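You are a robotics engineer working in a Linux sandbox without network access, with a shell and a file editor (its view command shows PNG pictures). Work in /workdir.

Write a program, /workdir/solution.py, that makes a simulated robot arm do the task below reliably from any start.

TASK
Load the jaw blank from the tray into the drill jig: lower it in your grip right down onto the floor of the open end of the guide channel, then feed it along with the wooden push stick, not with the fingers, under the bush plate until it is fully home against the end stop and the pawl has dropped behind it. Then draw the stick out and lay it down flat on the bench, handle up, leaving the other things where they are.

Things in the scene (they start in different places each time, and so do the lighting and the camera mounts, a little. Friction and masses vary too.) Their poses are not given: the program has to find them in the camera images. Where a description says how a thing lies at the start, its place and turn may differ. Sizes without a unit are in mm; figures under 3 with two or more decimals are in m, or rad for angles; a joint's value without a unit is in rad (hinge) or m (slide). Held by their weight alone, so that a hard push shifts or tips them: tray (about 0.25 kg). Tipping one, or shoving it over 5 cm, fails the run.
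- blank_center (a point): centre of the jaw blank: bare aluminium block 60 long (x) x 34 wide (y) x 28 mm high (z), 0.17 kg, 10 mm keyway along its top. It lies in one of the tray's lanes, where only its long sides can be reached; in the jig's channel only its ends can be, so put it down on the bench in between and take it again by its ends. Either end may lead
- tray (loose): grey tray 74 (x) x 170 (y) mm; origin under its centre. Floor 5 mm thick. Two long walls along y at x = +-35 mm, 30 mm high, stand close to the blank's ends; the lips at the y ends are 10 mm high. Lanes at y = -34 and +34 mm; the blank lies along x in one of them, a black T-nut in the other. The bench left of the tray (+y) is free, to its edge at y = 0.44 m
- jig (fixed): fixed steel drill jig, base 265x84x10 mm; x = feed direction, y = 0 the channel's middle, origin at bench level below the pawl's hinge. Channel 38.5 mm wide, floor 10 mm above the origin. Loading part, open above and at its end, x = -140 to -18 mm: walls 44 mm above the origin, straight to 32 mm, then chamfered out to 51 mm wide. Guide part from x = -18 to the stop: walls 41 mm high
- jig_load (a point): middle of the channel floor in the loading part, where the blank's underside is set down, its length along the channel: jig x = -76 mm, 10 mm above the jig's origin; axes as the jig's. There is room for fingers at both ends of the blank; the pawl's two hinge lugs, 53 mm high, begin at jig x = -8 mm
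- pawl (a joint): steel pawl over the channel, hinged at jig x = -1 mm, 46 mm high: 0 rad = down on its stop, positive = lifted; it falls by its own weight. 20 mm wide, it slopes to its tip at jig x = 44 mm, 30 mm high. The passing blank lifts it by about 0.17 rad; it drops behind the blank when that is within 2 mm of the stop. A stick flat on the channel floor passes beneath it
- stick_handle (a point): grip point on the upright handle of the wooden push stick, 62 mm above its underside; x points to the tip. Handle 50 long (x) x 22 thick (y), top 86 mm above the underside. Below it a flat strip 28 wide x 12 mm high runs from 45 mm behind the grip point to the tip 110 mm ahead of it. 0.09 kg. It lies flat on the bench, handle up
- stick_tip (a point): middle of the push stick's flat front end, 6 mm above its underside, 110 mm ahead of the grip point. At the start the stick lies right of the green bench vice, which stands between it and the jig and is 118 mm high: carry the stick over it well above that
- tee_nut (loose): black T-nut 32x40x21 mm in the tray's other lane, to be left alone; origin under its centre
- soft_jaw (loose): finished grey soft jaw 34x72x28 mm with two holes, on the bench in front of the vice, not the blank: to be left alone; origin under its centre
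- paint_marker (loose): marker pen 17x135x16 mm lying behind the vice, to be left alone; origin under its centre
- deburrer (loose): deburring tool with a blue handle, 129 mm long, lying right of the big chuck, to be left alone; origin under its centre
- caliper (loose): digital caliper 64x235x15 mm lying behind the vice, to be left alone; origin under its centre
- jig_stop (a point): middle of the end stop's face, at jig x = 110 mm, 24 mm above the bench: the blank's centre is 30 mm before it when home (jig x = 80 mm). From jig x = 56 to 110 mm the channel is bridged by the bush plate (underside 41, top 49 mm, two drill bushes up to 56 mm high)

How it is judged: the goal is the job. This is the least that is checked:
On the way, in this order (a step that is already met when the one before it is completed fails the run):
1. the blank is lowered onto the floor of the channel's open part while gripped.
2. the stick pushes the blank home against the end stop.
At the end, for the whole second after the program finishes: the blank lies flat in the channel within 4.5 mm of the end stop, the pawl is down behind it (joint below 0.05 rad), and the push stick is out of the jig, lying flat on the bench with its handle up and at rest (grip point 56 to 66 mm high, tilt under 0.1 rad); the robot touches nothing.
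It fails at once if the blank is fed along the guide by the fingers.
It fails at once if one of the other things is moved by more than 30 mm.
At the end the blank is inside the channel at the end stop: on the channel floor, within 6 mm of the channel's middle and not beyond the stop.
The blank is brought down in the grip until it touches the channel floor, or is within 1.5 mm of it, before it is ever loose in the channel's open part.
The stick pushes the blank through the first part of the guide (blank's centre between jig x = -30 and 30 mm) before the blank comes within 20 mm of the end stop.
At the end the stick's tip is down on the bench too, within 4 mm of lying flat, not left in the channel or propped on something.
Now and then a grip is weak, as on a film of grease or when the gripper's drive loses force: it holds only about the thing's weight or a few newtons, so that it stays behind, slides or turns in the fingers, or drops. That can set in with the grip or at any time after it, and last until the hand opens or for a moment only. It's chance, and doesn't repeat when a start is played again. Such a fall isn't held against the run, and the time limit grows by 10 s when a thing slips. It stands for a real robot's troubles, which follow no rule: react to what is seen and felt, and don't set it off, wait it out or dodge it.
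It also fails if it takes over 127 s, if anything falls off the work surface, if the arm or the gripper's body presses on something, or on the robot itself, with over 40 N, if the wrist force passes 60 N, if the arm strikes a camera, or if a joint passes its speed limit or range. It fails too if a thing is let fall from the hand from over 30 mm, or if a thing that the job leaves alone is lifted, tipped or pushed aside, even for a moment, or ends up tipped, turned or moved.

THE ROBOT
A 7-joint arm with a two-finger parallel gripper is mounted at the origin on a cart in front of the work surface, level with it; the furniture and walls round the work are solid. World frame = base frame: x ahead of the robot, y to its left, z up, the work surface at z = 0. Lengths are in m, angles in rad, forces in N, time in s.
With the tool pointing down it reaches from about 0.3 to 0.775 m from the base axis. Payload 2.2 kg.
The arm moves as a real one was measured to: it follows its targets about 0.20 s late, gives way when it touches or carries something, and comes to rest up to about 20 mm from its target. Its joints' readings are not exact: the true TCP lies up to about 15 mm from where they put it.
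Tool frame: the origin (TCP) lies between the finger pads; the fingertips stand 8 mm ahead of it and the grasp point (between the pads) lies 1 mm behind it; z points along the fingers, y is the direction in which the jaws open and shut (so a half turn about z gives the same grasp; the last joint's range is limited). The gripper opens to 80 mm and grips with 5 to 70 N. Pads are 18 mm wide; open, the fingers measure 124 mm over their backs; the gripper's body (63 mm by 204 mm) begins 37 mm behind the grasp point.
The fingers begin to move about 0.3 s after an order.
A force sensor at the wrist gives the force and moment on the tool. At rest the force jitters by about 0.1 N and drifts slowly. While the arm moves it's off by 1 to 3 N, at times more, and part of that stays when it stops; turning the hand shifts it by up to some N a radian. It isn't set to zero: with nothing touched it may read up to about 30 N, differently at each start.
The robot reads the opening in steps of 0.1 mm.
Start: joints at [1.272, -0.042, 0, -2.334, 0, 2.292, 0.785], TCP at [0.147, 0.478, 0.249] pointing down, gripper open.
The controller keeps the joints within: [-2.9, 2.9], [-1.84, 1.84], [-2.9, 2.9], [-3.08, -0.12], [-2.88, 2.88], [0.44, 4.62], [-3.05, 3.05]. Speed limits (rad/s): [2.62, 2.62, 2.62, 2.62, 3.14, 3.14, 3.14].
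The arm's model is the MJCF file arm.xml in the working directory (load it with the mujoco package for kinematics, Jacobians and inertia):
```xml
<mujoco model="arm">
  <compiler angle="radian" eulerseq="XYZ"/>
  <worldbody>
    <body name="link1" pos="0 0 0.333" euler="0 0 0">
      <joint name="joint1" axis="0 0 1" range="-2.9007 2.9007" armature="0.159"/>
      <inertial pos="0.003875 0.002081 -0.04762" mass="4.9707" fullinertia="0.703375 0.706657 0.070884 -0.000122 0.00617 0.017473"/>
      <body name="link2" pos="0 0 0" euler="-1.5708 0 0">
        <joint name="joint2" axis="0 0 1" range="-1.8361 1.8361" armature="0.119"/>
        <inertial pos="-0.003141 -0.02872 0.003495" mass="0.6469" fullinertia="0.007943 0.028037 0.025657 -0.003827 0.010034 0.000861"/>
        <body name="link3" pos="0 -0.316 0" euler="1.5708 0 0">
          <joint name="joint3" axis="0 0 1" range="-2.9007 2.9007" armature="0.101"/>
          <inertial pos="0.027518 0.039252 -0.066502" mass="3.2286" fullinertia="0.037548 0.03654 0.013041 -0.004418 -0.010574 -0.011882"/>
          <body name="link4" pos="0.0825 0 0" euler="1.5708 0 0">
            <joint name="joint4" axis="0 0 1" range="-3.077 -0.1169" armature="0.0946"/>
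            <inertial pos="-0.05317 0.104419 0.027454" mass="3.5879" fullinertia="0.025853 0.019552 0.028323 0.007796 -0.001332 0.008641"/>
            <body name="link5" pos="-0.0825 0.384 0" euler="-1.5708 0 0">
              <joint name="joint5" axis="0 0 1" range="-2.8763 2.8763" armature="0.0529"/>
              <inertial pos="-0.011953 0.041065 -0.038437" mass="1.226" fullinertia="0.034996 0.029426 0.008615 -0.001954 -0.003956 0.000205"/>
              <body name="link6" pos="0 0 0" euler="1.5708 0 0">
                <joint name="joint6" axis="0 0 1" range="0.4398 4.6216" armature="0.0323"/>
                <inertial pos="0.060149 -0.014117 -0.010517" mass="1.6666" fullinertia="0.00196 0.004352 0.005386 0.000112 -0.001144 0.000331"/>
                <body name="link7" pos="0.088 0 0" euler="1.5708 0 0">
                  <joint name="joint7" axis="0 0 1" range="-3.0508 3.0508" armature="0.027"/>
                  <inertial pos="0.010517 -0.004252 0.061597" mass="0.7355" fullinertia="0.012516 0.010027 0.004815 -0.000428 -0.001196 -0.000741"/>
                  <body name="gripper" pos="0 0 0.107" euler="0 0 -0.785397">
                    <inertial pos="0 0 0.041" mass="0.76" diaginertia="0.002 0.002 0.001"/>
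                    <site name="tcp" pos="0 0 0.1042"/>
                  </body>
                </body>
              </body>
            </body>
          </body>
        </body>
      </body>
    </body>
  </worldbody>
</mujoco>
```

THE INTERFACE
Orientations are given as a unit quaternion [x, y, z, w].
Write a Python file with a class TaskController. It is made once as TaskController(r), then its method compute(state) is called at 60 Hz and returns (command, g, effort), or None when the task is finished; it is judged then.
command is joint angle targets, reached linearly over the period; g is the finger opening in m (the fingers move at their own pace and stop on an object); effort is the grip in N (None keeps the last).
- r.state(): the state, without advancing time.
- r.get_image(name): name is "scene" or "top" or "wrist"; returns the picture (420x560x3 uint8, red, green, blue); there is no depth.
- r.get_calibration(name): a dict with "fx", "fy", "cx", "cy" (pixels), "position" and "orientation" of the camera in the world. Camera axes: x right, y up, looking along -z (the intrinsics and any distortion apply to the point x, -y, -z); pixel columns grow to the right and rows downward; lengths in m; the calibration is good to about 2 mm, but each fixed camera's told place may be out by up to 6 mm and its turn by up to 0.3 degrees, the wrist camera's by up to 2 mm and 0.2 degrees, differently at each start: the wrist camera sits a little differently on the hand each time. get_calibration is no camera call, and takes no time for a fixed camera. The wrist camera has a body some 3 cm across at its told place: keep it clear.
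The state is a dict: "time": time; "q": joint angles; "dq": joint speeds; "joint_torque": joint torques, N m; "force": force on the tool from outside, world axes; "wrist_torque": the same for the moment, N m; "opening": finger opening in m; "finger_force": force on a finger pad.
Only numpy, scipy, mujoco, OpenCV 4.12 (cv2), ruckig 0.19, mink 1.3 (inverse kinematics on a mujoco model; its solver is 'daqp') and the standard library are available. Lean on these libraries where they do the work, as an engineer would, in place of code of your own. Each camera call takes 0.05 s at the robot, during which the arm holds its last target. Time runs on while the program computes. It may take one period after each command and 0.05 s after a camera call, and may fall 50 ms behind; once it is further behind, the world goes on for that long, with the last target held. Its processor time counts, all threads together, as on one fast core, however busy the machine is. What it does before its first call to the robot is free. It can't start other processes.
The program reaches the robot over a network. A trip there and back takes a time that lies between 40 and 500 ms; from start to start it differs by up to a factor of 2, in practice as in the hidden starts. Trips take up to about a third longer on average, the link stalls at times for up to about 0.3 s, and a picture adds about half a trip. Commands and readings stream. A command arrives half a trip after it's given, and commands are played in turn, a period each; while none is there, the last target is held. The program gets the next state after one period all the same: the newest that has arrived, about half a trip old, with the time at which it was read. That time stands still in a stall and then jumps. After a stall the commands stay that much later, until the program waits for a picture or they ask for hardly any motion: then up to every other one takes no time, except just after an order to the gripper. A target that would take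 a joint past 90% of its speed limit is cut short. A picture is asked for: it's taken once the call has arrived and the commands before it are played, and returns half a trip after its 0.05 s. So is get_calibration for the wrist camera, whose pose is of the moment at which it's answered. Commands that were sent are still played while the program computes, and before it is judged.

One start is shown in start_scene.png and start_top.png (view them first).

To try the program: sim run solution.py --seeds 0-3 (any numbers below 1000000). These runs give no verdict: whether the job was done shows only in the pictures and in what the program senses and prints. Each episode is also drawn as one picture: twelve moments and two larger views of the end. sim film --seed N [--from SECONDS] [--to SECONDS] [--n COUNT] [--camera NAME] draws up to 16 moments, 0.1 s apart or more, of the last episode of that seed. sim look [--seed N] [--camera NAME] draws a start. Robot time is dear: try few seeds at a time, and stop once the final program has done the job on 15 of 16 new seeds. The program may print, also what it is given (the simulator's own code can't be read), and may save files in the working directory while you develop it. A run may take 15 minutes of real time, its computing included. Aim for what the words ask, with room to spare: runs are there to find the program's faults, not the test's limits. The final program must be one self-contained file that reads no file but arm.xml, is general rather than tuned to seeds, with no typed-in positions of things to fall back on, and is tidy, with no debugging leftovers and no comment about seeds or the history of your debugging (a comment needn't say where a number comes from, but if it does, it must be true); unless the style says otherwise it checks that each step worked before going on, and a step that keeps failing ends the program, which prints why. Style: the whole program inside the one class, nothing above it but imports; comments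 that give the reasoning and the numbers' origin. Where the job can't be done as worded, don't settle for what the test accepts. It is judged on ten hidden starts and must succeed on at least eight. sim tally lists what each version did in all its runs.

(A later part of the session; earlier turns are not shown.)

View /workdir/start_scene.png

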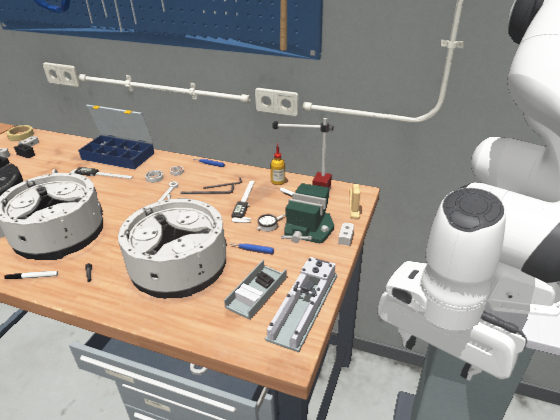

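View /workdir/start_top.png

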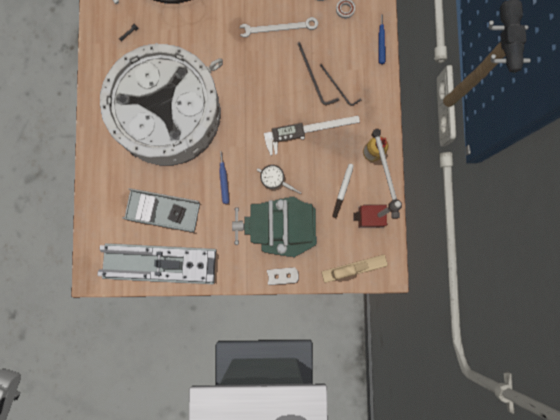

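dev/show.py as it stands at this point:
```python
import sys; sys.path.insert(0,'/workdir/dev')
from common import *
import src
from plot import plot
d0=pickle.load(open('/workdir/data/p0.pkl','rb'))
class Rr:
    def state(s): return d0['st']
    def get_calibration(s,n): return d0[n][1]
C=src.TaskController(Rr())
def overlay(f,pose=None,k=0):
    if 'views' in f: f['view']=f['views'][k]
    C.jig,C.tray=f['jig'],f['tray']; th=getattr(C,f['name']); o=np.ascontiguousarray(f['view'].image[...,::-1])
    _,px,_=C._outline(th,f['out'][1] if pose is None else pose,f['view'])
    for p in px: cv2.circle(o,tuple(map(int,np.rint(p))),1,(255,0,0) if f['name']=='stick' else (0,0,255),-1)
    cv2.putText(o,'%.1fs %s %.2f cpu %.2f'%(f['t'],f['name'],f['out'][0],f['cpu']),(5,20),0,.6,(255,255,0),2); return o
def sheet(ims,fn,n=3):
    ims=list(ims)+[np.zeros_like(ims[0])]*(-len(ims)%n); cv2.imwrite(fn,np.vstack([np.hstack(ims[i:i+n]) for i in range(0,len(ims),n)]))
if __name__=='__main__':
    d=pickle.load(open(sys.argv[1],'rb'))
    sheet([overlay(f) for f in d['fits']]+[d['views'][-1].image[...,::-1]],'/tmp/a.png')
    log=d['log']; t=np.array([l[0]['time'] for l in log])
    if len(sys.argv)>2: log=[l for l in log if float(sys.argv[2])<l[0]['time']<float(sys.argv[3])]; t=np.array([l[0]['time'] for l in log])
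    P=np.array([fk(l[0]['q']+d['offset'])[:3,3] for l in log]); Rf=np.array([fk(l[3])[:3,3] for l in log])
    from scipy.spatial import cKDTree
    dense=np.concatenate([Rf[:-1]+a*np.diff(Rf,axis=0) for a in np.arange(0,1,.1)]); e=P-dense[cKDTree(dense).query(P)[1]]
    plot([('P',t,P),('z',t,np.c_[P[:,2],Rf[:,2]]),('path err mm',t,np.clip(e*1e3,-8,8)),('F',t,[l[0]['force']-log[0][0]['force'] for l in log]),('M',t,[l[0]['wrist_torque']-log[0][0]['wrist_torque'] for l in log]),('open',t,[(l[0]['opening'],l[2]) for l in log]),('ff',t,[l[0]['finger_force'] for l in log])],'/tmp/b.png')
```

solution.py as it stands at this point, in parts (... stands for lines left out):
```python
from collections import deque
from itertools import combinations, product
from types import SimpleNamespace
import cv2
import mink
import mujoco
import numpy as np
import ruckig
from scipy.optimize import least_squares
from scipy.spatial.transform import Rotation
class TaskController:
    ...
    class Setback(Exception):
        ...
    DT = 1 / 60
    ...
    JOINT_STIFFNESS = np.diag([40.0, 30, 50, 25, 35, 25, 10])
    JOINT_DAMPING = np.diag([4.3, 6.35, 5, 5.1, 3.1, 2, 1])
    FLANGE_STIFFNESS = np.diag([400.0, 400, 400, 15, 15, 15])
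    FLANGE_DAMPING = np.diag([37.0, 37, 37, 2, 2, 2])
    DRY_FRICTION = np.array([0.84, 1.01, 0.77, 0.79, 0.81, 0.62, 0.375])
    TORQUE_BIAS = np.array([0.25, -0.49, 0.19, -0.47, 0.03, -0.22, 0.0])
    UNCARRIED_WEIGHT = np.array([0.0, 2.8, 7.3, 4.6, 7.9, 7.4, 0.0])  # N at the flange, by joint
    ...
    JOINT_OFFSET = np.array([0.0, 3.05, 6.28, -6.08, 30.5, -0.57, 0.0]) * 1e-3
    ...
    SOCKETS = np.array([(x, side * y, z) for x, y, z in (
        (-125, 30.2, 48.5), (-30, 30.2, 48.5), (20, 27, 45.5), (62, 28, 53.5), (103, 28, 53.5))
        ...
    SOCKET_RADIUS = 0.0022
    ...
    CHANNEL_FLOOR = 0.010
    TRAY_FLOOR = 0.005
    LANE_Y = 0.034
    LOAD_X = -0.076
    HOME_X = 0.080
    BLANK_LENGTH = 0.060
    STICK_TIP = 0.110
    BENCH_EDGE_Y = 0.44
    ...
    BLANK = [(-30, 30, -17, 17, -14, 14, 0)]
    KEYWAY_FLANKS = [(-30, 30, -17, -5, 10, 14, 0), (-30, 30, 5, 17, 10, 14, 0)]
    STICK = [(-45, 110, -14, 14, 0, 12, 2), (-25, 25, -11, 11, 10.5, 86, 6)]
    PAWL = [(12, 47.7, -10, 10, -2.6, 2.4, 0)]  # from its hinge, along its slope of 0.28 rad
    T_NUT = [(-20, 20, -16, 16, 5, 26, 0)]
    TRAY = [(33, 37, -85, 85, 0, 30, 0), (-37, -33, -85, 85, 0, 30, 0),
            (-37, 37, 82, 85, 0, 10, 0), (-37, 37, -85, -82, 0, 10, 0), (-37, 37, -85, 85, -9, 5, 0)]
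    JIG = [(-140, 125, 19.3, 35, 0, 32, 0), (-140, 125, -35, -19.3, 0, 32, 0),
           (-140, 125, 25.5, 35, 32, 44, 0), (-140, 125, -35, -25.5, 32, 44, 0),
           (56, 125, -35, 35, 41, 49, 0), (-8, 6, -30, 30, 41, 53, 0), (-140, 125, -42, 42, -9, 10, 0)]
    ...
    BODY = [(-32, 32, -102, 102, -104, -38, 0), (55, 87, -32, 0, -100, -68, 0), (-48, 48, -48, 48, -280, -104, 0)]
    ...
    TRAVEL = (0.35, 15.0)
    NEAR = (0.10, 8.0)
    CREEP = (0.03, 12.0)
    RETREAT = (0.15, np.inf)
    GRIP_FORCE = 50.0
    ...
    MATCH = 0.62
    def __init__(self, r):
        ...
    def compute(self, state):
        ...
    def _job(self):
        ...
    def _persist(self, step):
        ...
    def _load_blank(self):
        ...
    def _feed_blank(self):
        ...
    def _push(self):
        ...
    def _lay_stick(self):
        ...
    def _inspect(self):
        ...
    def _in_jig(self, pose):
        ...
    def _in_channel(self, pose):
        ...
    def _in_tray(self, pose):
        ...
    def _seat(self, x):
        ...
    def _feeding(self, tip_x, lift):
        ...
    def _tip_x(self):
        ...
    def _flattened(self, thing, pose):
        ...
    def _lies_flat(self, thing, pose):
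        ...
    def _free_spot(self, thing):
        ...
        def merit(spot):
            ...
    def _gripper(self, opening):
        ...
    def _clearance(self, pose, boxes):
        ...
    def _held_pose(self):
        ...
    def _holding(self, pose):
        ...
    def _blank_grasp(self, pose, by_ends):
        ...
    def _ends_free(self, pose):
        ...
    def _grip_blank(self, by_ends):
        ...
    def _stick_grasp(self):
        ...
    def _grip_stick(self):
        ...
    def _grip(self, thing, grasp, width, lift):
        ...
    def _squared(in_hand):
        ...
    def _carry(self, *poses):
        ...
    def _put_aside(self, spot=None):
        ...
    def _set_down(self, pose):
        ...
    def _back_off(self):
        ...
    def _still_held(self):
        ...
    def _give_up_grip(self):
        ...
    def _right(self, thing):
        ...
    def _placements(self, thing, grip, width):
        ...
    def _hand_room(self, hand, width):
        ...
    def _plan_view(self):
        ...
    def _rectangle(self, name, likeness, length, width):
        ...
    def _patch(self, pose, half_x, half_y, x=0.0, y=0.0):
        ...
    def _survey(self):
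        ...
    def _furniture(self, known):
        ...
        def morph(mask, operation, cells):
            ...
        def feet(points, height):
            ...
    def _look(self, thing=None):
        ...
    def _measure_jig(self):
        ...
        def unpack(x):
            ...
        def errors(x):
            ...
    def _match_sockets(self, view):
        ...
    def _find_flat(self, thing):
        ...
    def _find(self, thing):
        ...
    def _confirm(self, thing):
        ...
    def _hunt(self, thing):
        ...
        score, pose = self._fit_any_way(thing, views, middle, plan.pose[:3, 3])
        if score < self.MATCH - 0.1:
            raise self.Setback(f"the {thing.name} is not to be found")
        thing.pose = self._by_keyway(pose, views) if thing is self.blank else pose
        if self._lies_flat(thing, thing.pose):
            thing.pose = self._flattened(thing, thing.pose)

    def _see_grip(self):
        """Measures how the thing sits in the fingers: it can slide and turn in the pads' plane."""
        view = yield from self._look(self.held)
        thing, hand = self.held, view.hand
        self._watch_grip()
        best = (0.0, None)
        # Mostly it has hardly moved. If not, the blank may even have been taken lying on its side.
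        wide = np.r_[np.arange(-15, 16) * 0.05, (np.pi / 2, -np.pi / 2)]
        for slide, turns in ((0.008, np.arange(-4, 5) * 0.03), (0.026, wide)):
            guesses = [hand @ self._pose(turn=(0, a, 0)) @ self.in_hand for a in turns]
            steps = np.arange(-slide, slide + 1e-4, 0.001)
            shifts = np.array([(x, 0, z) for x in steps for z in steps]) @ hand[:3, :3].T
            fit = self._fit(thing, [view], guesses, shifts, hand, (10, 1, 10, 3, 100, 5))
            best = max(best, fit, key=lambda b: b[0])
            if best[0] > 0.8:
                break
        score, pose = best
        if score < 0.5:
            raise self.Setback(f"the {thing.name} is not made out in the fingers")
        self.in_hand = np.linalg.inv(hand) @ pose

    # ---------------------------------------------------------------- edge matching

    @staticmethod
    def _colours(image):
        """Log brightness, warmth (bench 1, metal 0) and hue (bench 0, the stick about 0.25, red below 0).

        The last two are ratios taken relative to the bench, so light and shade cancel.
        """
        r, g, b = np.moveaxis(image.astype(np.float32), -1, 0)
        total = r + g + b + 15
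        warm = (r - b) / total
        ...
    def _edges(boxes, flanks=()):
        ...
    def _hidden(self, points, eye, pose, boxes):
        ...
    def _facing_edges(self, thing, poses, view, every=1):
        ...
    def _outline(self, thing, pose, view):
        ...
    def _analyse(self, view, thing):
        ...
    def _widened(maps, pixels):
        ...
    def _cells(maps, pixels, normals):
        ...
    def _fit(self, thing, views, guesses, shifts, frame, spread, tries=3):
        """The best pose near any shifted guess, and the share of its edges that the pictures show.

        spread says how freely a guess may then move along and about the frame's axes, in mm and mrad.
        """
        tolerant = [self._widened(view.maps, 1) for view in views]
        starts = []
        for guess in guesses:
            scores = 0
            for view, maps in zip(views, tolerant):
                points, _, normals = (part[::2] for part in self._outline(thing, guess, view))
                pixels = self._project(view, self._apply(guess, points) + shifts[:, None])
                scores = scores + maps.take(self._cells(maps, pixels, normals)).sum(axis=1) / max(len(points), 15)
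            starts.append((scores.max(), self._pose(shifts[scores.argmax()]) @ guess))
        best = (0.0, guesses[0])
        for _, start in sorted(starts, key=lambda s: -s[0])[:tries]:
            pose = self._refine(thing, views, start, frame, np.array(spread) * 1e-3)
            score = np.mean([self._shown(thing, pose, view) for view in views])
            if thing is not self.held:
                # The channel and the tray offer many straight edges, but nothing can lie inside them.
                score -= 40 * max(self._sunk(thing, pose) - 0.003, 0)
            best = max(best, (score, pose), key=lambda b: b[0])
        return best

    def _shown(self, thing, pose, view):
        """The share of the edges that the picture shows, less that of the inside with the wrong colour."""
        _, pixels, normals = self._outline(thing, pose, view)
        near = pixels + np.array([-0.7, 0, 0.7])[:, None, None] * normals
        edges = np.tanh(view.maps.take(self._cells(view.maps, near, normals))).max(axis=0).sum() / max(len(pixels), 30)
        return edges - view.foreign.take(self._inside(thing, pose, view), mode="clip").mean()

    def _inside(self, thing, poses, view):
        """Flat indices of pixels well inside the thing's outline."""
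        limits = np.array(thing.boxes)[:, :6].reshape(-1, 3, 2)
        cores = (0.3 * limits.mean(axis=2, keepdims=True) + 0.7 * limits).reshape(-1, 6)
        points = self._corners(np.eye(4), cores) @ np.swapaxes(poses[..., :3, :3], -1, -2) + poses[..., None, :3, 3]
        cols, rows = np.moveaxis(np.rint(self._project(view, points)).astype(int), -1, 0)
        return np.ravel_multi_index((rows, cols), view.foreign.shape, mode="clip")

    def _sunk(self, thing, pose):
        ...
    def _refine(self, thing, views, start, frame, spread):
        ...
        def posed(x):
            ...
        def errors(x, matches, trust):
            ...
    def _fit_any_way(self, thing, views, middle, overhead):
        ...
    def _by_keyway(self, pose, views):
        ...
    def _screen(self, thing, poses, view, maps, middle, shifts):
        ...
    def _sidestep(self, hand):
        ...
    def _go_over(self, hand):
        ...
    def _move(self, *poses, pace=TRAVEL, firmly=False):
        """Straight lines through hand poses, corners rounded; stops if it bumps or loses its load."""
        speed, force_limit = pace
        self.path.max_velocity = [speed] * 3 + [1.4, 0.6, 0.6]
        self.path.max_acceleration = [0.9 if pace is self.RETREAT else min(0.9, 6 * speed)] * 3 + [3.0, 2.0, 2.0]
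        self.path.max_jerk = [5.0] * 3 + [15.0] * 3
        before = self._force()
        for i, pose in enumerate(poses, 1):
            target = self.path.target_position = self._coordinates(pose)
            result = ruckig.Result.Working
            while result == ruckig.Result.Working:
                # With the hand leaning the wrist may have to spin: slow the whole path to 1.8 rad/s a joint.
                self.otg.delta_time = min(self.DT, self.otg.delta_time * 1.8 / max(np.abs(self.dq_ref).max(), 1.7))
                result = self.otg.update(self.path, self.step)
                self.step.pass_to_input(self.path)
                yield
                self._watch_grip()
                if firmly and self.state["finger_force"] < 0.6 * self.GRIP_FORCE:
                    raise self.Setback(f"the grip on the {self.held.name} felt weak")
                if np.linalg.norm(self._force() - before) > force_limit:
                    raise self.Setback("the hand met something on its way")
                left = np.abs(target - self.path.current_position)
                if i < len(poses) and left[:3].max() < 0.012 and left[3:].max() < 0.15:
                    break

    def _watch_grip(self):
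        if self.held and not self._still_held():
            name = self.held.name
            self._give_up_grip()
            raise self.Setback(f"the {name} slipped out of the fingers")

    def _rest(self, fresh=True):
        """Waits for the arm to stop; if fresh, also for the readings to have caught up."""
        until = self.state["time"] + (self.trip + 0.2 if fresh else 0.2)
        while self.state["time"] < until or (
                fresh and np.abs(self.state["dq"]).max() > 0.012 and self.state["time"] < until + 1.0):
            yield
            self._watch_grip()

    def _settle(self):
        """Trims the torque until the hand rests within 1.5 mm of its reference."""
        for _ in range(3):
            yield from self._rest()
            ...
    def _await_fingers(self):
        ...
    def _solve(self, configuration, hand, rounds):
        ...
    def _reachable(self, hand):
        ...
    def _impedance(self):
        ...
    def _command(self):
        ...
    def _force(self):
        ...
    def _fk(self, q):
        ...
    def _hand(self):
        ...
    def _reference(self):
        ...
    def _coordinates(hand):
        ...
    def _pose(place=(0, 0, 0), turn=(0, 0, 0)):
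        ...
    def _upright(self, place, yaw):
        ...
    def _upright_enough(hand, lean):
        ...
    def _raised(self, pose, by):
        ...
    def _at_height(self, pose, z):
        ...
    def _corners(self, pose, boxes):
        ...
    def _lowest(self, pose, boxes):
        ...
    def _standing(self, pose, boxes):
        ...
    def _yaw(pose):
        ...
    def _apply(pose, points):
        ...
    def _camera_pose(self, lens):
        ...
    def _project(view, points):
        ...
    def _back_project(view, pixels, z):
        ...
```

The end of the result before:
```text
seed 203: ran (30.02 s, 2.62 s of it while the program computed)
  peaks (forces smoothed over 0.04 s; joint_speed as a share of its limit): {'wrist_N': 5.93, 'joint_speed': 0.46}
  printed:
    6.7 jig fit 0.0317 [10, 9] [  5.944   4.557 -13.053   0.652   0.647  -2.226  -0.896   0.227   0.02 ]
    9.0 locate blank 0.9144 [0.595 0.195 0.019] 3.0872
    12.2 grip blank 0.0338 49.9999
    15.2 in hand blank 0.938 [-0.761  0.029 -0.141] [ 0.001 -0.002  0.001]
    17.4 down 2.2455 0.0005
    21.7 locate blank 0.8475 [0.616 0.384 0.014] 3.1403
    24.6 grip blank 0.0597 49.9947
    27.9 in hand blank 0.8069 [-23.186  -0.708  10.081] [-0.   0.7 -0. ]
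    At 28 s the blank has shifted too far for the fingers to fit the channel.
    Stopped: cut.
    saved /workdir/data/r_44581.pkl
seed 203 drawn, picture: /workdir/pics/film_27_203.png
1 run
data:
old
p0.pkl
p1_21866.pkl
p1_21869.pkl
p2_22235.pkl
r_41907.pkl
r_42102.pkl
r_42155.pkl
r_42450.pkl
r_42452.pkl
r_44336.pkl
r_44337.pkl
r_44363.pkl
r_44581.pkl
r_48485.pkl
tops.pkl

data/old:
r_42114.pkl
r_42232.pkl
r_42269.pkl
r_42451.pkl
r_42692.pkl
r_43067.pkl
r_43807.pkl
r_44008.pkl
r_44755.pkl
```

```bash
cd /workdir; export OMP_NUM_THREADS=1 OPENBLAS_NUM_THREADS=1; cat > dev/t_g.py <<'E'
import sys,time,glob; sys.path.insert(0,'/workdir/dev')
from show import *
from scipy.spatial.transform import Rotation
ims=[]
for fn in sorted(glob.glob('data/r_*.pkl'))+sorted(glob.glob('data/old/r_*.pkl')):
    d=pickle.load(open(fn,'rb')); C.jig,C.tray=d['jig'],d['tray']; seen=set()
    for f in d['fits']:
        v=f['views'][0] if 'views' in f else f['view']
        if not f['held'] or id(v) in seen or f['name']!='blank': continue
        seen.add(id(v)); th=getattr(C,f['name']); C.held=th; C._analyse(v,th); hand=v.hand
        ih=np.linalg.inv(hand)@f['guesses'][len(f['guesses'])//2]; o=[]
        for slide,turns in ((0.008, np.arange(-4, 5) * 0.03), (0.026, np.r_[np.arange(-15, 16) * 0.05, (np.pi / 2, -np.pi / 2)])):
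            g=[hand@C._pose(turn=(0,a,0))@ih for a in turns]; st=np.arange(-slide,slide+1e-4,.001)
            sh=np.array([(x,0,z) for x in st for z in st])@hand[:3,:3].T
            s,p=C._fit(th,[v],g,sh,hand,(10,1,10,3,100,5)); c=np.linalg.inv(hand)@p@np.linalg.inv(ih)
            o.append('%.2f n=%d %s %.2f'%(s,len(C._outline(th,p,v)[0]),(c[:3,3]*1e3).round(1),Rotation.from_matrix(c[:3,:3]).as_rotvec()[1]))
            if '44581' in fn or '42102' in fn and f['t']>25: ims.append(overlay(dict(name=f['name'],views=[v],out=(s,p),jig=C.jig,tray=C.tray,t=f['t'],cpu=0)))
        print(fn[-9:-4],'%.0f'%f['t'],'%.0f'%(v.opening*1e3),' | '.join(o))
sheet(ims,'/tmp/a.png',2)
E
python dev/t_g.py
```

View /tmp/a.png

```text
41907 16 34 0.89 n=142 [-1.5 -0.1 -0.5] -0.02 | 0.90 n=146 [-1.3 -0.1 -0.5] -0.07
41907 29 60 0.81 n=178 [ 0.1  0.  -0.6] -0.01 | 0.87 n=205 [ 9.2 -0.5 19.9] 0.91
42102 16 34 0.78 n=154 [-0.1 -0.4 -0.4] -0.02 | 0.78 n=154 [-0.1 -0.4 -0.3] -0.01
42102 29 60 0.69 n=212 [-0.1 -0.3 -0.3] -0.01 | 0.69 n=212 [-0.1 -0.3 -0.3] -0.01
42155 14 34 0.78 n=146 [-0.5 -0.2 -0.2] -0.01 | 0.78 n=146 [-0.5 -0.2 -0.2] -0.01
42155 27 60 0.65 n=180 [ 0.1 -0.1 -0.7] -0.01 | 0.64 n=180 [ 0.1 -0.1 -0.7] -0.01
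42450 21 34 0.90 n=150 [-0.4 -0.2 -0. ] -0.02 | 0.91 n=150 [-0.5 -0.1  0. ] -0.01
42452 14 34 0.92 n=150 [-0.4 -0.2 -0.3] -0.02 | 0.92 n=150 [-0.4 -0.2 -0.3] -0.02
42452 50 60 0.96 n=212 [-1.4  0.1  0.2] 0.01 | 0.96 n=212 [-1.3  0.1  0.2] 0.01
42452 64 60 0.81 n=178 [-0.5 -0.1 -0.6] -0.02 | 0.69 n=50 [ -6.2   0.2 -13.4] 0.72
44336 15 34 0.92 n=146 [-0.4 -0.1 -0.2] -0.02 | 0.92 n=146 [-0.4 -0.1 -0.2] -0.02
44336 28 60 0.76 n=180 [ 0.1 -0.  -0.4] -0.01 | 0.76 n=180 [ 0.1 -0.  -0.4] -0.01
44337 15 34 0.94 n=146 [-0.4 -0.1 -0.3] -0.02 | 0.93 n=146 [-0.4 -0.1 -0.2] -0.02
44337 27 60 0.75 n=180 [ 0.1 -0.  -0.5] -0.01 | 0.75 n=180 [ 0.1 -0.  -0.5] -0.01
44363 15 34 0.94 n=146 [-0.5  0.   0.1] -0.02 | 0.94 n=146 [-0.5  0.   0. ] -0.02
44363 28 60 0.79 n=178 [ 0.   0.1 -0.4] -0.02 | 0.79 n=178 [ 0.   0.1 -0.3] -0.01
44581 15 34 0.94 n=150 [-0.8  0.  -0.1] -0.00 | 0.94 n=150 [-0.8  0.  -0.2] -0.00
44581 28 60 0.74 n=182 [-0.1  0.1 -0.8] -0.00 | 0.81 n=78 [-23.2  -0.7  10.1] 0.70
48485 15 34 0.85 n=146 [-0.3 -0.2 -0. ] -0.01 | 0.85 n=146 [-0.3 -0.2  0. ] -0.01
48485 28 60 0.81 n=178 [ 0.1 -0.1 -0.6] -0.01 | 0.81 n=178 [ 0.1 -0.2 -0.6] -0.01
42114 14 34 0.92 n=146 [-0.4 -0.1 -0.6] -0.02 | 0.92 n=146 [-0.4 -0.1 -0.6] -0.02
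42114 26 60 0.87 n=180 [ 0.2 -0.1 -0.5] -0.02 | 0.87 n=180 [ 0.2 -0.  -0.5] -0.02
42232 15 34 0.90 n=146 [-0.6 -0.4 -0.5] -0.02 | 0.91 n=146 [-0.6 -0.4 -0.5] -0.02
42232 27 60 0.90 n=178 [-0.1 -0.2 -0.5] -0.01 | 0.90 n=178 [-0.1 -0.2 -0.5] -0.01
42269 16 34 0.89 n=154 [-0.1 -0.5 -1.2] -0.02 | 0.89 n=154 [-0.1 -0.5 -1.1] -0.02
42269 28 60 0.79 n=180 [ 0.4 -0.4 -1. ] -0.01 | 0.80 n=77 [-26.1  -1.8  14.3] 0.71
42451 14 34 0.89 n=142 [-0.7 -0.3 -3.6] -0.02 | 0.89 n=142 [-0.7 -0.3 -3.6] -0.02
42451 26 60 0.77 n=180 [ 0.  -0.2 -0.6] -0.01 | 0.67 n=56 [-14.5  -0.2   3. ] 0.84
42692 15 34 0.95 n=168 [-0.4  0.2 -0.2] -0.01 | 0.95 n=168 [-0.4  0.2 -0.1] -0.01
42692 26 60 0.85 n=180 [-0.2  0.3 -0.5] -0.01 | 0.85 n=180 [-0.2  0.3 -0.5] -0.01
43067 17 34 0.90 n=158 [-0.1 -0.5  1.8] -0.02 | 0.90 n=158 [-0.1 -0.5  1.8] -0.02
43067 31 60 0.81 n=180 [ 0.1 -0.4 -0.8] -0.01 | 0.93 n=201 [-27.   -1.9  14.6] 0.71
43807 14 34 0.92 n=146 [-0.4 -0.1 -0.7] -0.02 | 0.92 n=146 [-0.4 -0.1 -0.6] -0.02
43807 27 60 0.78 n=176 [ 0.   0.1 -0.9] -0.01 | 0.78 n=176 [ 0.   0.1 -0.9] -0.01
44008 16 34 0.88 n=166 [-0.3  0.1 -0.1] -0.00 | 0.88 n=166 [-0.3  0.1 -0.1] -0.00
44008 30 60 0.85 n=178 [ 0.2  0.1 -0.9] -0.01 | 0.85 n=178 [ 0.2  0.1 -0.9] -0.01
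44755 16 34 0.79 n=146 [-0.3 -0.1 -0.7] -0.02 | 0.79 n=146 [-0.3 -0.1 -0.7] -0.02
44755 29 60 0.74 n=180 [0.1 0.  2. ] -0.02 | 0.51 n=56 [-15.9   0.1   3.6] 0.73
```

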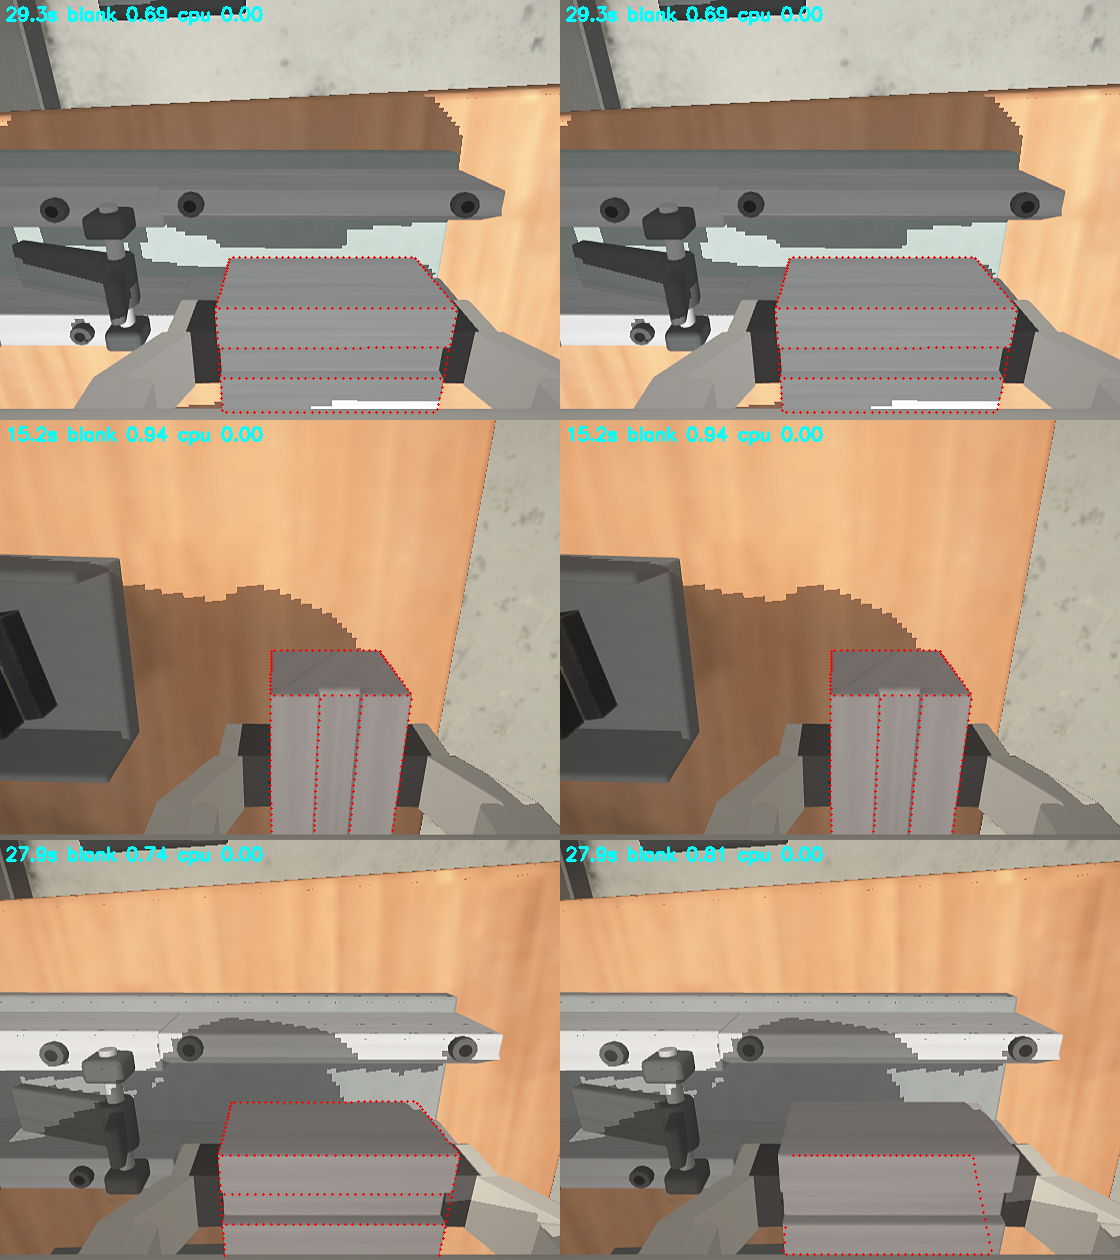

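```bash
cd /workdir/dev; export OMP_NUM_THREADS=1 OPENBLAS_NUM_THREADS=1; cat > /tmp/e.py <<'E'
import sys; sys.path.insert(0,'/workdir/dev')
from ed import Ed
rep=Ed()
rep('''        thing, hand = self.held, view.hand
        self._watch_grip()
        best = (0.0, None)
''','''        self._watch_grip()
        score, pose = self._fit_in_hand(view)
        if score < 0.5:
            raise self.Setback(f"the {self.held.name} is not made out in the fingers")
        self._note("in hand", self.held.name, score, *(lambda c: (c[:3, 3] * 1e3, Rotation.from_matrix(c[:3, :3]).as_rotvec()))(np.linalg.inv(view.hand) @ pose @ np.linalg.inv(self.in_hand)))
        self.in_hand = np.linalg.inv(view.hand) @ pose

    def _fit_in_hand(self, view):
        """Tries small shifts first. A large one is rare, so it must fit clearly better to be believed."""
        thing, hand, best = self.held, view.hand, (0.0, None)
        gripped = np.reshape(thing.boxes[-1][:6], (3, 2)) * 1e-3
        # The wide search allows for the blank having been taken lying on its side.
        wide = np.r_[np.arange(-15, 16) * 0.05, (np.pi / 2, -np.pi / 2)]
        for slide, turns in ((0.008, np.arange(-4, 5) * 0.03), (0.026, wide)):
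            guesses = [hand @ self._pose(turn=(0, a, 0)) @ self.in_hand for a in turns]
            steps = np.arange(-slide, slide + 1e-4, 0.001)
            slides = np.array([(x, 0, z) for x in steps for z in steps])
            # The jaws have not closed, so the pads are still on it.
            pads = self._apply(np.linalg.inv(self.in_hand), -slides)
            slides = slides[((pads > gripped[:, 0]) & (pads < gripped[:, 1])).all(axis=1) | (abs(slides).max(axis=1) < 0.004)]
            fit = self._fit(thing, [view], guesses, slides @ hand[:3, :3].T, hand, (10, 1, 10, 3, 100, 5))
            if fit[0] > best[0] + 0.05:
                best = fit
            if best[0] > 0.85:
                break
        return best

''','    # ---------------------------------------------------------------- edge matching')
rep('''scores = scores + maps.take(self._cells(maps, pixels, normals)).sum(axis=1) / max(len(points), 15)''',
'''count = max(len(points), self._fewest_points(thing) / 2)
                scores = scores + maps.take(self._cells(maps, pixels, normals)).sum(axis=1) / count''')
rep('''        edges = np.tanh(view.maps.take(self._cells(view.maps, near, normals))).max(axis=0).sum() / max(len(pixels), 30)
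        return edges - view.foreign.take(self._inside(thing, pose, view), mode="clip").mean()
''','''        edges = np.tanh(view.maps.take(self._cells(view.maps, near, normals))).max(axis=0)
        foreign = view.foreign.take(self._inside(thing, pose, view), mode="clip")
        return edges.sum() / max(len(pixels), self._fewest_points(thing)) - foreign.mean()

    def _fewest_points(self, thing):
        """A few edge points match by chance, so a pose that shows fewer than this is marked down.

        A thing in the fingers normally shows 140 or more.
        """
        return 120 if thing is self.held else 30
''')
rep('''                result = self.otg.update(self.path, self.step)
                self.step.pass_to_input(self.path)
''','''                try:
                    result = self.otg.update(self.path, self.step)
                    self.step.pass_to_input(self.path)
                except ruckig.RuckigError:
                    # Rounding noise can defeat its solver, as when already at the target: aim a hair aside.
                    target = self.path.target_position = target + 1e-6
''')
rep.save()
E
cat ed.py; python /tmp/e.py; cd ..; grep -n "_see_grip(self)" -A36 dev/src.py
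cat > dev/t_g2.py <<'E'
import sys,time,glob; sys.path.insert(0,'/workdir/dev')
from show import *
from scipy.spatial.transform import Rotation
import collections
stat=collections.defaultdict(list)
for fn in sorted(glob.glob('data/r_*.pkl'))+sorted(glob.glob('data/old/r_*.pkl')):
    d=pickle.load(open(fn,'rb')); C.jig,C.tray=d['jig'],d['tray']; seen=set()
    for f in d['fits']:
        v=f['views'][0] if 'views' in f else f['view']
        if not f['held'] or id(v) in seen: continue
        seen.add(id(v)); th=getattr(C,f['name']); C.held=th; C._analyse(v,th); hand=v.hand
        C.in_hand=np.linalg.inv(hand)@f['guesses'][len(f['guesses'])//2]; t=time.process_time()
        s,p=C._fit_in_hand(v); t=time.process_time()-t; true=np.linalg.inv(hand)@p; c=true@np.linalg.inv(C.in_hand); o=[]
        key=(f['name'],round(v.opening*1e3))
        for dx,dz,a in ((0,5,0),(0,11,0),(4,9,.2),(0,3,-.4),(-10,0,.1)):
            C.in_hand=np.linalg.inv(C._pose((dx*1e-3,0,dz*1e-3),(0,a,0)))@true
            s2,p2=C._fit_in_hand(v); e=np.abs(C._corners(p2,th.boxes)-C._corners(p,th.boxes)).max()*1e3; o.append('%.1f'%e); stat[key].append(e)
        print(fn[-9:-4],'%.0f'%f['t'],key,'%.2f n=%d'%(s,len(C._outline(th,p,v)[0])),(c[:3,3]*1e3).round(1),'%.2f cpu %.2f'%(Rotation.from_matrix(c[:3,:3]).as_rotvec()[1],t),o)
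        v.maps=None
for k,e in stat.items(): print(k,len(e),(np.array(e)>3).sum())
E
python dev/t_g2.py
```

```text
class Ed:
    def __init__(s,p='/workdir/dev/src.py'): s.p=p; s.s=open(p).read()
    def __call__(s,a,b,end=None):
        assert s.s.count(a)==1,(s.s.count(a),a)
        i=s.s.index(a); j=i+len(a) if end is None else s.s.index(end,i)
        s.s=s.s[:i]+b+s.s[j:]
    def save(s): open(s.p,'w').write(s.s)
819:    def _see_grip(self):
820-        """Measures how the thing sits in the fingers: it can slide and turn in the pads' plane."""
821-        view = yield from self._look(self.held)
822-        self._watch_grip()
823-        score, pose = self._fit_in_hand(view)
824-        if score < 0.5:
825-            raise self.Setback(f"the {self.held.name} is not made out in the fingers")
826-        self._note("in hand", self.held.name, score, *(lambda c: (c[:3, 3] * 1e3, Rotation.from_matrix(c[:3, :3]).as_rotvec()))(np.linalg.inv(view.hand) @ pose @ np.linalg.inv(self.in_hand)))
827-        self.in_hand = np.linalg.inv(view.hand) @ pose
828-
829-    def _fit_in_hand(self, view):
830-        """Tries small shifts first. A large one is rare, so it must fit clearly better to be believed."""
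831-        thing, hand, best = self.held, view.hand, (0.0, None)
832-        gripped = np.reshape(thing.boxes[-1][:6], (3, 2)) * 1e-3
833-        # The wide search allows for the blank having been taken lying on its side.
834-        wide = np.r_[np.arange(-15, 16) * 0.05, (np.pi / 2, -np.pi / 2)]
835-        for slide, turns in ((0.008, np.arange(-4, 5) * 0.03), (0.026, wide)):
836-            guesses = [hand @ self._pose(turn=(0, a, 0)) @ self.in_hand for a in turns]
837-            steps = np.arange(-slide, slide + 1e-4, 0.001)
838-            slides = np.array([(x, 0, z) for x in steps for z in steps])
839-            # The jaws have not closed, so the pads are still on it.
840-            pads = self._apply(np.linalg.inv(self.in_hand), -slides)
841-            slides = slides[((pads > gripped[:, 0]) & (pads < gripped[:, 1])).all(axis=1) | (abs(slides).max(axis=1) < 0.004)]
842-            fit = self._fit(thing, [view], guesses, slides @ hand[:3, :3].T, hand, (10, 1, 10, 3, 100, 5))
843-            if fit[0] > best[0] + 0.05:
844-                best = fit
845-            if best[0] > 0.85:
846-                break
847-        return best
848-
849-    # ---------------------------------------------------------------- edge matching
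850-
851-    @staticmethod
852-    def _colours(image):
853-        """Log brightness, warmth (bench 1, metal 0) and hue (bench 0, the stick about 0.25, red below 0).
854-
855-        The last two are ratios taken relative to the bench, so light and shade cancel.
41907 16 ('blank', 34) 0.89 n=142 [-1.5 -0.1 -0.5] -0.02 cpu 0.08 ['0.0', '1.6', '1.8', '1.5', '1.6']
41907 29 ('blank', 60) 0.81 n=178 [ 0.1  0.  -0.6] -0.01 cpu 0.33 ['0.1', '0.1', '0.1', '0.1', '0.1']
41907 48 ('stick', 22) 0.95 n=141 [-0.4 -0.1  0.7] 0.00 cpu 0.07 ['0.5', '0.5', '0.6', '0.9', '0.5']
41907 55 ('stick', 22) 0.90 n=140 [ 0.2 -0.1 -0.4] 0.00 cpu 0.08 ['0.4', '0.4', '0.2', '0.4', '0.4']
41907 60 ('stick', 22) 0.96 n=140 [0.1 0.1 0.1] -0.01 cpu 0.08 ['0.1', '0.1', '0.0', '0.9', '0.1']
42102 16 ('blank', 34) 0.78 n=154 [-0.1 -0.4 -0.4] -0.02 cpu 0.35 ['0.1', '0.0', '0.0', '1.0', '0.0']
42102 29 ('blank', 60) 0.69 n=212 [-0.1 -0.3 -0.3] -0.01 cpu 0.34 ['0.1', '0.1', '0.1', '0.1', '0.1']
42102 56 ('stick', 22) 0.85 n=146 [-0.8 -0.1  1.6] 0.01 cpu 0.09 ['0.4', '0.6', '0.4', '0.4', '0.5']
42102 63 ('stick', 22) 0.71 n=143 [ 0.3 -0.2 -0.8] 0.00 cpu 0.47 ['0.4', '0.4', '3.3', '0.6', '3.0']
42102 68 ('stick', 22) 0.68 n=143 [ 0.3 -0.1 -0.3] -0.01 cpu 0.50 ['0.6', '4.2', '4.3', '0.8', '0.7']
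42155 14 ('blank', 34) 0.78 n=146 [-0.5 -0.2 -0.2] -0.01 cpu 0.34 ['0.1', '0.1', '0.1', '0.5', '0.1']
42155 27 ('blank', 60) 0.65 n=180 [ 0.1 -0.1 -0.7] -0.01 cpu 0.34 ['0.0', '0.0', '0.1', '0.0', '0.0']
42155 90 ('stick', 50) 0.72 n=234 [-0.9 -0.1  0.5] 0.01 cpu 0.39 ['0.2', '0.2', '0.2', '0.2', '0.2']
42155 103 ('stick', 22) 0.85 n=142 [-0.7  0.   0.8] 0.01 cpu 0.08 ['0.7', '2.8', '0.7', '0.6', '0.6']
42155 110 ('stick', 22) 0.80 n=141 [ 0.3 -0.2 -0.7] 0.00 cpu 0.45 ['0.3', '2.7', '0.4', '0.7', '0.4']
42155 115 ('stick', 22) 0.80 n=141 [ 0.2  0.  -0.1] -0.01 cpu 0.48 ['0.3', '2.9', '0.7', '3.6', '0.5']
42450 21 ('blank', 34) 0.90 n=150 [-0.4 -0.2 -0. ] -0.02 cpu 0.08 ['0.1', '0.1', '0.1', '0.1', '0.1']
42452 14 ('blank', 34) 0.92 n=150 [-0.4 -0.2 -0.3] -0.02 cpu 0.08 ['0.0', '0.0', '0.1', '0.8', '0.1']
42452 50 ('blank', 60) 0.96 n=212 [-1.4  0.1  0.2] 0.01 cpu 0.09 ['0.1', '0.2', '0.1', '0.1', '0.2']
42452 64 ('blank', 60) 0.81 n=178 [-0.5 -0.1 -0.6] -0.02 cpu 0.34 ['0.0', '0.0', '0.1', '0.0', '0.1']
42452 85 ('stick', 22) 0.90 n=142 [-0.1 -0.5 -0.5] 0.00 cpu 0.08 ['0.3', '0.2', '0.3', '0.3', '0.3']
42452 92 ('stick', 22) 0.94 n=138 [-0.3  0.1  0.3] 0.01 cpu 0.08 ['0.7', '0.8', '0.6', '1.4', '0.6']
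42452 96 ('stick', 22) 0.91 n=142 [ 0.4 -0.  -0.3] -0.01 cpu 0.09 ['0.2', '0.4', '0.3', '0.2', '0.4']
44336 15 ('blank', 34) 0.92 n=146 [-0.4 -0.1 -0.2] -0.02 cpu 0.08 ['0.1', '0.1', '0.1', '0.8', '0.1']
44336 28 ('blank', 60) 0.76 n=180 [ 0.1 -0.  -0.4] -0.01 cpu 0.29 ['0.0', '0.1', '0.1', '0.1', '0.1']
44336 46 ('stick', 22) 0.91 n=140 [-1.4  0.1  1.3] 0.02 cpu 0.08 ['2.8', '3.0', '1.6', '2.9', '2.8']
44336 53 ('stick', 22) 0.94 n=137 [ 0.3 -0.1 -0.5] 0.00 cpu 0.07 ['0.3', '0.5', '0.8', '0.1', '0.6']
44336 58 ('stick', 22) 0.91 n=141 [ 0.7 -0.2 -0.6] -0.02 cpu 0.09 ['0.8', '0.8', '1.4', '0.3', '0.7']
44337 15 ('blank', 34) 0.94 n=146 [-0.4 -0.1 -0.3] -0.02 cpu 0.08 ['0.1', '0.1', '0.1', '1.0', '0.1']
44337 27 ('blank', 60) 0.75 n=180 [ 0.1 -0.  -0.5] -0.01 cpu 0.36 ['0.1', '0.1', '0.1', '0.1', '0.2']
44363 15 ('blank', 34) 0.94 n=146 [-0.5  0.   0.1] -0.02 cpu 0.08 ['0.1', '0.2', '0.2', '1.2', '0.1']
44363 28 ('blank', 60) 0.79 n=178 [ 0.   0.1 -0.4] -0.02 cpu 0.31 ['0.1', '0.1', '0.3', '0.1', '0.1']
44363 47 ('stick', 22) 0.91 n=139 [-0.1 -0.2 -0.1] 0.00 cpu 0.08 ['0.2', '0.4', '0.3', '0.2', '0.3']
44363 54 ('stick', 22) 0.96 n=178 [22.5  0.2 -1.3] 0.00 cpu 0.43 ['0.3', '0.3', '0.1', '0.4', '0.2']
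44363 56 ('stick', 22) 0.96 n=180 [ 2.4 -0.   0.8] 0.03 cpu 0.09 ['0.0', '0.1', '3.3', '1.8', '0.1']
44581 15 ('blank', 34) 0.94 n=150 [-0.8  0.  -0.1] -0.00 cpu 0.07 ['0.1', '0.1', '0.8', '0.8', '0.2']
44581 28 ('blank', 60) 0.74 n=182 [-0.1  0.1 -0.8] -0.00 cpu 0.33 ['0.0', '0.0', '0.1', '30.9', '0.0']
48485 15 ('blank', 34) 0.85 n=146 [-0.3 -0.2 -0. ] -0.01 cpu 0.36 ['0.1', '1.6', '0.1', '0.6', '0.2']
48485 28 ('blank', 60) 0.81 n=178 [ 0.1 -0.1 -0.6] -0.01 cpu 0.29 ['0.1', '0.1', '0.1', '0.1', '0.1']
48485 47 ('stick', 22) 0.90 n=145 [-0.3 -0.3  0.6] 0.00 cpu 0.08 ['0.2', '0.2', '0.3', '0.2', '0.2']
48485 54 ('stick', 22) 0.84 n=140 [ 0.1 -0.1 -0.1] 0.01 cpu 0.42 ['0.1', '3.5', '0.1', '0.1', '0.1']
48485 59 ('stick', 22) 0.90 n=145 [ 0.1 -0.  -0.1] -0.01 cpu 0.07 ['0.1', '3.7', '0.1', '0.4', '0.2']
42114 14 ('blank', 34) 0.92 n=146 [-0.4 -0.1 -0.6] -0.02 cpu 0.07 ['0.0', '0.1', '0.1', '0.6', '0.2']
42114 26 ('blank', 60) 0.87 n=180 [ 0.2 -0.1 -0.5] -0.02 cpu 0.08 ['0.1', '0.1', '0.1', '0.1', '0.1']
42114 44 ('stick', 22) 0.92 n=126 [-0.5 -0.   0.8] 0.08 cpu 0.07 ['0.3', '0.2', '0.5', '0.1', '0.3']
42114 52 ('stick', 22) 0.93 n=132 [ 1.7 -0.1 -0.1] 0.04 cpu 0.08 ['0.2', '0.1', '0.4', '0.3', '0.1']
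42114 57 ('stick', 22) 0.93 n=132 [0.2 0.  0.1] -0.01 cpu 0.08 ['0.1', '0.1', '6.8', '0.0', '0.2']
42232 15 ('blank', 34) 0.90 n=146 [-0.6 -0.4 -0.5] -0.02 cpu 0.08 ['0.1', '0.1', '0.2', '0.1', '1.9']
42232 27 ('blank', 60) 0.90 n=178 [-0.1 -0.2 -0.5] -0.01 cpu 0.09 ['0.0', '0.1', '0.0', '0.1', '0.1']
42232 45 ('stick', 22) 0.93 n=124 [-0.7 -0.5  1.3] 0.06 cpu 0.07 ['0.1', '0.3', '0.4', '0.1', '0.3']
42232 53 ('stick', 22) 0.88 n=125 [ 0.3 -0.1 -0.3] 0.00 cpu 0.07 ['0.3', '0.1', '6.0', '0.1', '0.3']
42232 58 ('stick', 22) 0.94 n=124 [ 0.1  0.  -0. ] -0.01 cpu 0.08 ['0.1', '0.1', '5.7', '0.3', '0.3']
42269 16 ('blank', 34) 0.89 n=154 [-0.1 -0.5 -1.2] -0.02 cpu 0.08 ['0.1', '1.8', '1.5', '1.3', '0.2']
42269 28 ('blank', 60) 0.79 n=180 [ 0.4 -0.4 -1. ] -0.01 cpu 0.33 ['0.1', '0.1', '0.1', '29.9', '0.1']
42269 48 ('stick', 22) 0.88 n=149 [0.2 0.  0.3] -0.01 cpu 0.08 ['1.1', '1.0', '1.6', '1.1', '1.6']
42269 55 ('stick', 22) 0.97 n=137 [ 2. -1. -5.] 0.01 cpu 0.08 ['0.4', '0.5', '0.5', '0.5', '0.5']
42269 61 ('stick', 22) 0.87 n=149 [ 1.9 -0.5 -3. ] -0.02 cpu 0.08 ['1.0', '1.7', '4.2', '1.3', '1.0']
42269 75 ('stick', 22) 0.86 n=145 [-0.4  0.   0.6] 0.02 cpu 0.08 ['2.6', '4.5', '3.9', '1.9', '2.0']
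42269 82 ('stick', 22) 0.83 n=143 [ 1.9 -0.7 -3.7] -0.01 cpu 0.45 ['2.1', '2.2', '2.1', '2.1', '1.6']
42269 88 ('stick', 22) 0.80 n=142 [ 2.1 -0.4 -3. ] -0.04 cpu 0.48 ['2.4', '2.4', '2.4', '0.9', '1.0']
42451 14 ('blank', 34) 0.89 n=142 [-0.7 -0.3 -3.6] -0.02 cpu 0.09 ['0.1', '0.1', '0.1', '0.1', '0.1']
42451 26 ('blank', 60) 0.77 n=180 [ 0.  -0.2 -0.6] -0.01 cpu 0.34 ['0.1', '0.1', '0.2', '21.3', '0.2']
42692 15 ('blank', 34) 0.95 n=168 [-0.4  0.2 -0.2] -0.01 cpu 0.09 ['0.1', '0.1', '0.1', '3.0', '0.1']
42692 26 ('blank', 60) 0.85 n=180 [-0.2  0.3 -0.5] -0.01 cpu 0.09 ['0.0', '0.0', '0.1', '0.0', '0.0']
42692 61 ('stick', 21) 0.53 n=151 [-6.5  1.5 16.4] 0.12 cpu 0.56 ['0.3', '0.3', '0.4', '0.3', '0.4']
42692 65 ('stick', 21) 0.54 n=149 [-5.5  0.8 18.5] 0.10 cpu 0.52 ['1.5', '15.8', '1.6', '23.2', '1.5']
42692 68 ('stick', 21) 0.90 n=190 [-4.4  2.4 17.6] 0.10 cpu 0.10 ['1.1', '1.1', '1.1', '1.6', '1.3']
42692 80 ('stick', 22) 0.97 n=150 [-0.1  0.1 -0.6] 0.00 cpu 0.08 ['0.2', '0.8', '0.0', '0.5', '0.1']
42692 88 ('stick', 22) 0.96 n=156 [ 5.9 -0.1 -0.3] 0.05 cpu 0.09 ['0.0', '0.0', '0.1', '0.1', '0.0']
42692 93 ('stick', 22) 0.96 n=158 [-0.   0.1  0.4] -0.00 cpu 0.09 ['0.2', '0.1', '2.1', '0.2', '0.1']
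43067 17 ('blank', 34) 0.90 n=158 [-0.1 -0.5  1.8] -0.02 cpu 0.08 ['0.1', '0.1', '1.4', '0.8', '0.1']
43067 31 ('blank', 60) 0.81 n=180 [ 0.1 -0.4 -0.8] -0.01 cpu 0.32 ['0.1', '0.1', '0.1', '20.5', '0.1']
43067 51 ('stick', 22) 0.81 n=128 [ 0.6 -0.5 -3.2] 0.01 cpu 0.51 ['0.2', '3.6', '3.7', '3.6', '3.7']
43067 58 ('stick', 22) 0.82 n=128 [ 1.5 -0.  -1.8] -0.01 cpu 0.48 ['0.0', '0.1', '0.0', '0.3', '0.0']
43067 63 ('stick', 22) 0.93 n=128 [ 1.3  0.1 -1.6] -0.02 cpu 0.08 ['0.1', '0.1', '0.1', '0.2', '0.1']
43807 14 ('blank', 34) 0.92 n=146 [-0.4 -0.1 -0.7] -0.02 cpu 0.08 ['0.2', '0.1', '0.1', '1.0', '0.2']
43807 27 ('blank', 60) 0.78 n=176 [ 0.   0.1 -0.9] -0.01 cpu 0.32 ['0.1', '0.1', '0.1', '0.1', '0.1']
43807 46 ('stick', 22) 0.96 n=125 [ 0.1 -0.1 -0.1] 0.06 cpu 0.08 ['0.2', '0.0', '6.2', '0.2', '0.1']
43807 53 ('stick', 22) 0.88 n=125 [ 1.6 -0.1 -2. ] -0.01 cpu 0.08 ['0.1', '0.5', '0.3', '0.3', '0.3']
43807 58 ('stick', 22) 0.95 n=125 [ 1.5  0.  -1.6] -0.03 cpu 0.08 ['0.2', '0.3', '0.6', '0.2', '0.3']
44008 16 ('blank', 34) 0.88 n=166 [-0.3  0.1 -0.1] -0.00 cpu 0.08 ['0.1', '0.1', '1.6', '0.0', '1.6']
44008 30 ('blank', 60) 0.85 n=178 [ 0.2  0.1 -0.9] -0.01 cpu 0.08 ['0.0', '0.0', '0.1', '0.1', '0.1']
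44008 49 ('stick', 22) 0.93 n=154 [0.1 0.1 0.1] 0.01 cpu 0.09 ['1.0', '1.0', '1.1', '1.1', '0.9']
44008 56 ('stick', 22) 0.88 n=145 [ 1.3  0.1 -1.5] -0.01 cpu 0.08 ['0.1', '0.1', '0.1', '0.2', '0.1']
44008 61 ('stick', 22) 0.93 n=148 [ 1.3  0.2 -1.5] -0.03 cpu 0.09 ['0.1', '0.1', '0.2', '1.6', '0.1']
44755 16 ('blank', 34) 0.79 n=146 [-0.3 -0.1 -0.7] -0.02 cpu 0.38 ['0.1', '0.1', '0.1', '0.8', '0.0']
44755 29 ('blank', 60) 0.74 n=180 [0.1 0.  2. ] -0.02 cpu 0.31 ['0.0', '0.0', '0.0', '29.8', '0.0']
44755 49 ('stick', 22) 0.79 n=143 [-0.5  0.1  1.7] 0.02 cpu 0.47 ['0.1', '0.2', '2.4', '0.1', '0.1']
44755 56 ('stick', 22) 0.81 n=141 [ 1.4 -0.2 -2.3] -0.01 cpu 0.38 ['0.3', '0.4', '0.4', '0.2', '0.3']
44755 61 ('stick', 22) 0.80 n=143 [ 1.9 -0.2 -2. ] -0.03 cpu 0.52 ['2.3', '2.3', '2.4', '0.5', '2.5']
('blank', 34) 95 1
('blank', 60) 95 5
('stick', 22) 240 18
('stick', 50) 5 0
('stick', 21) 15 2
```

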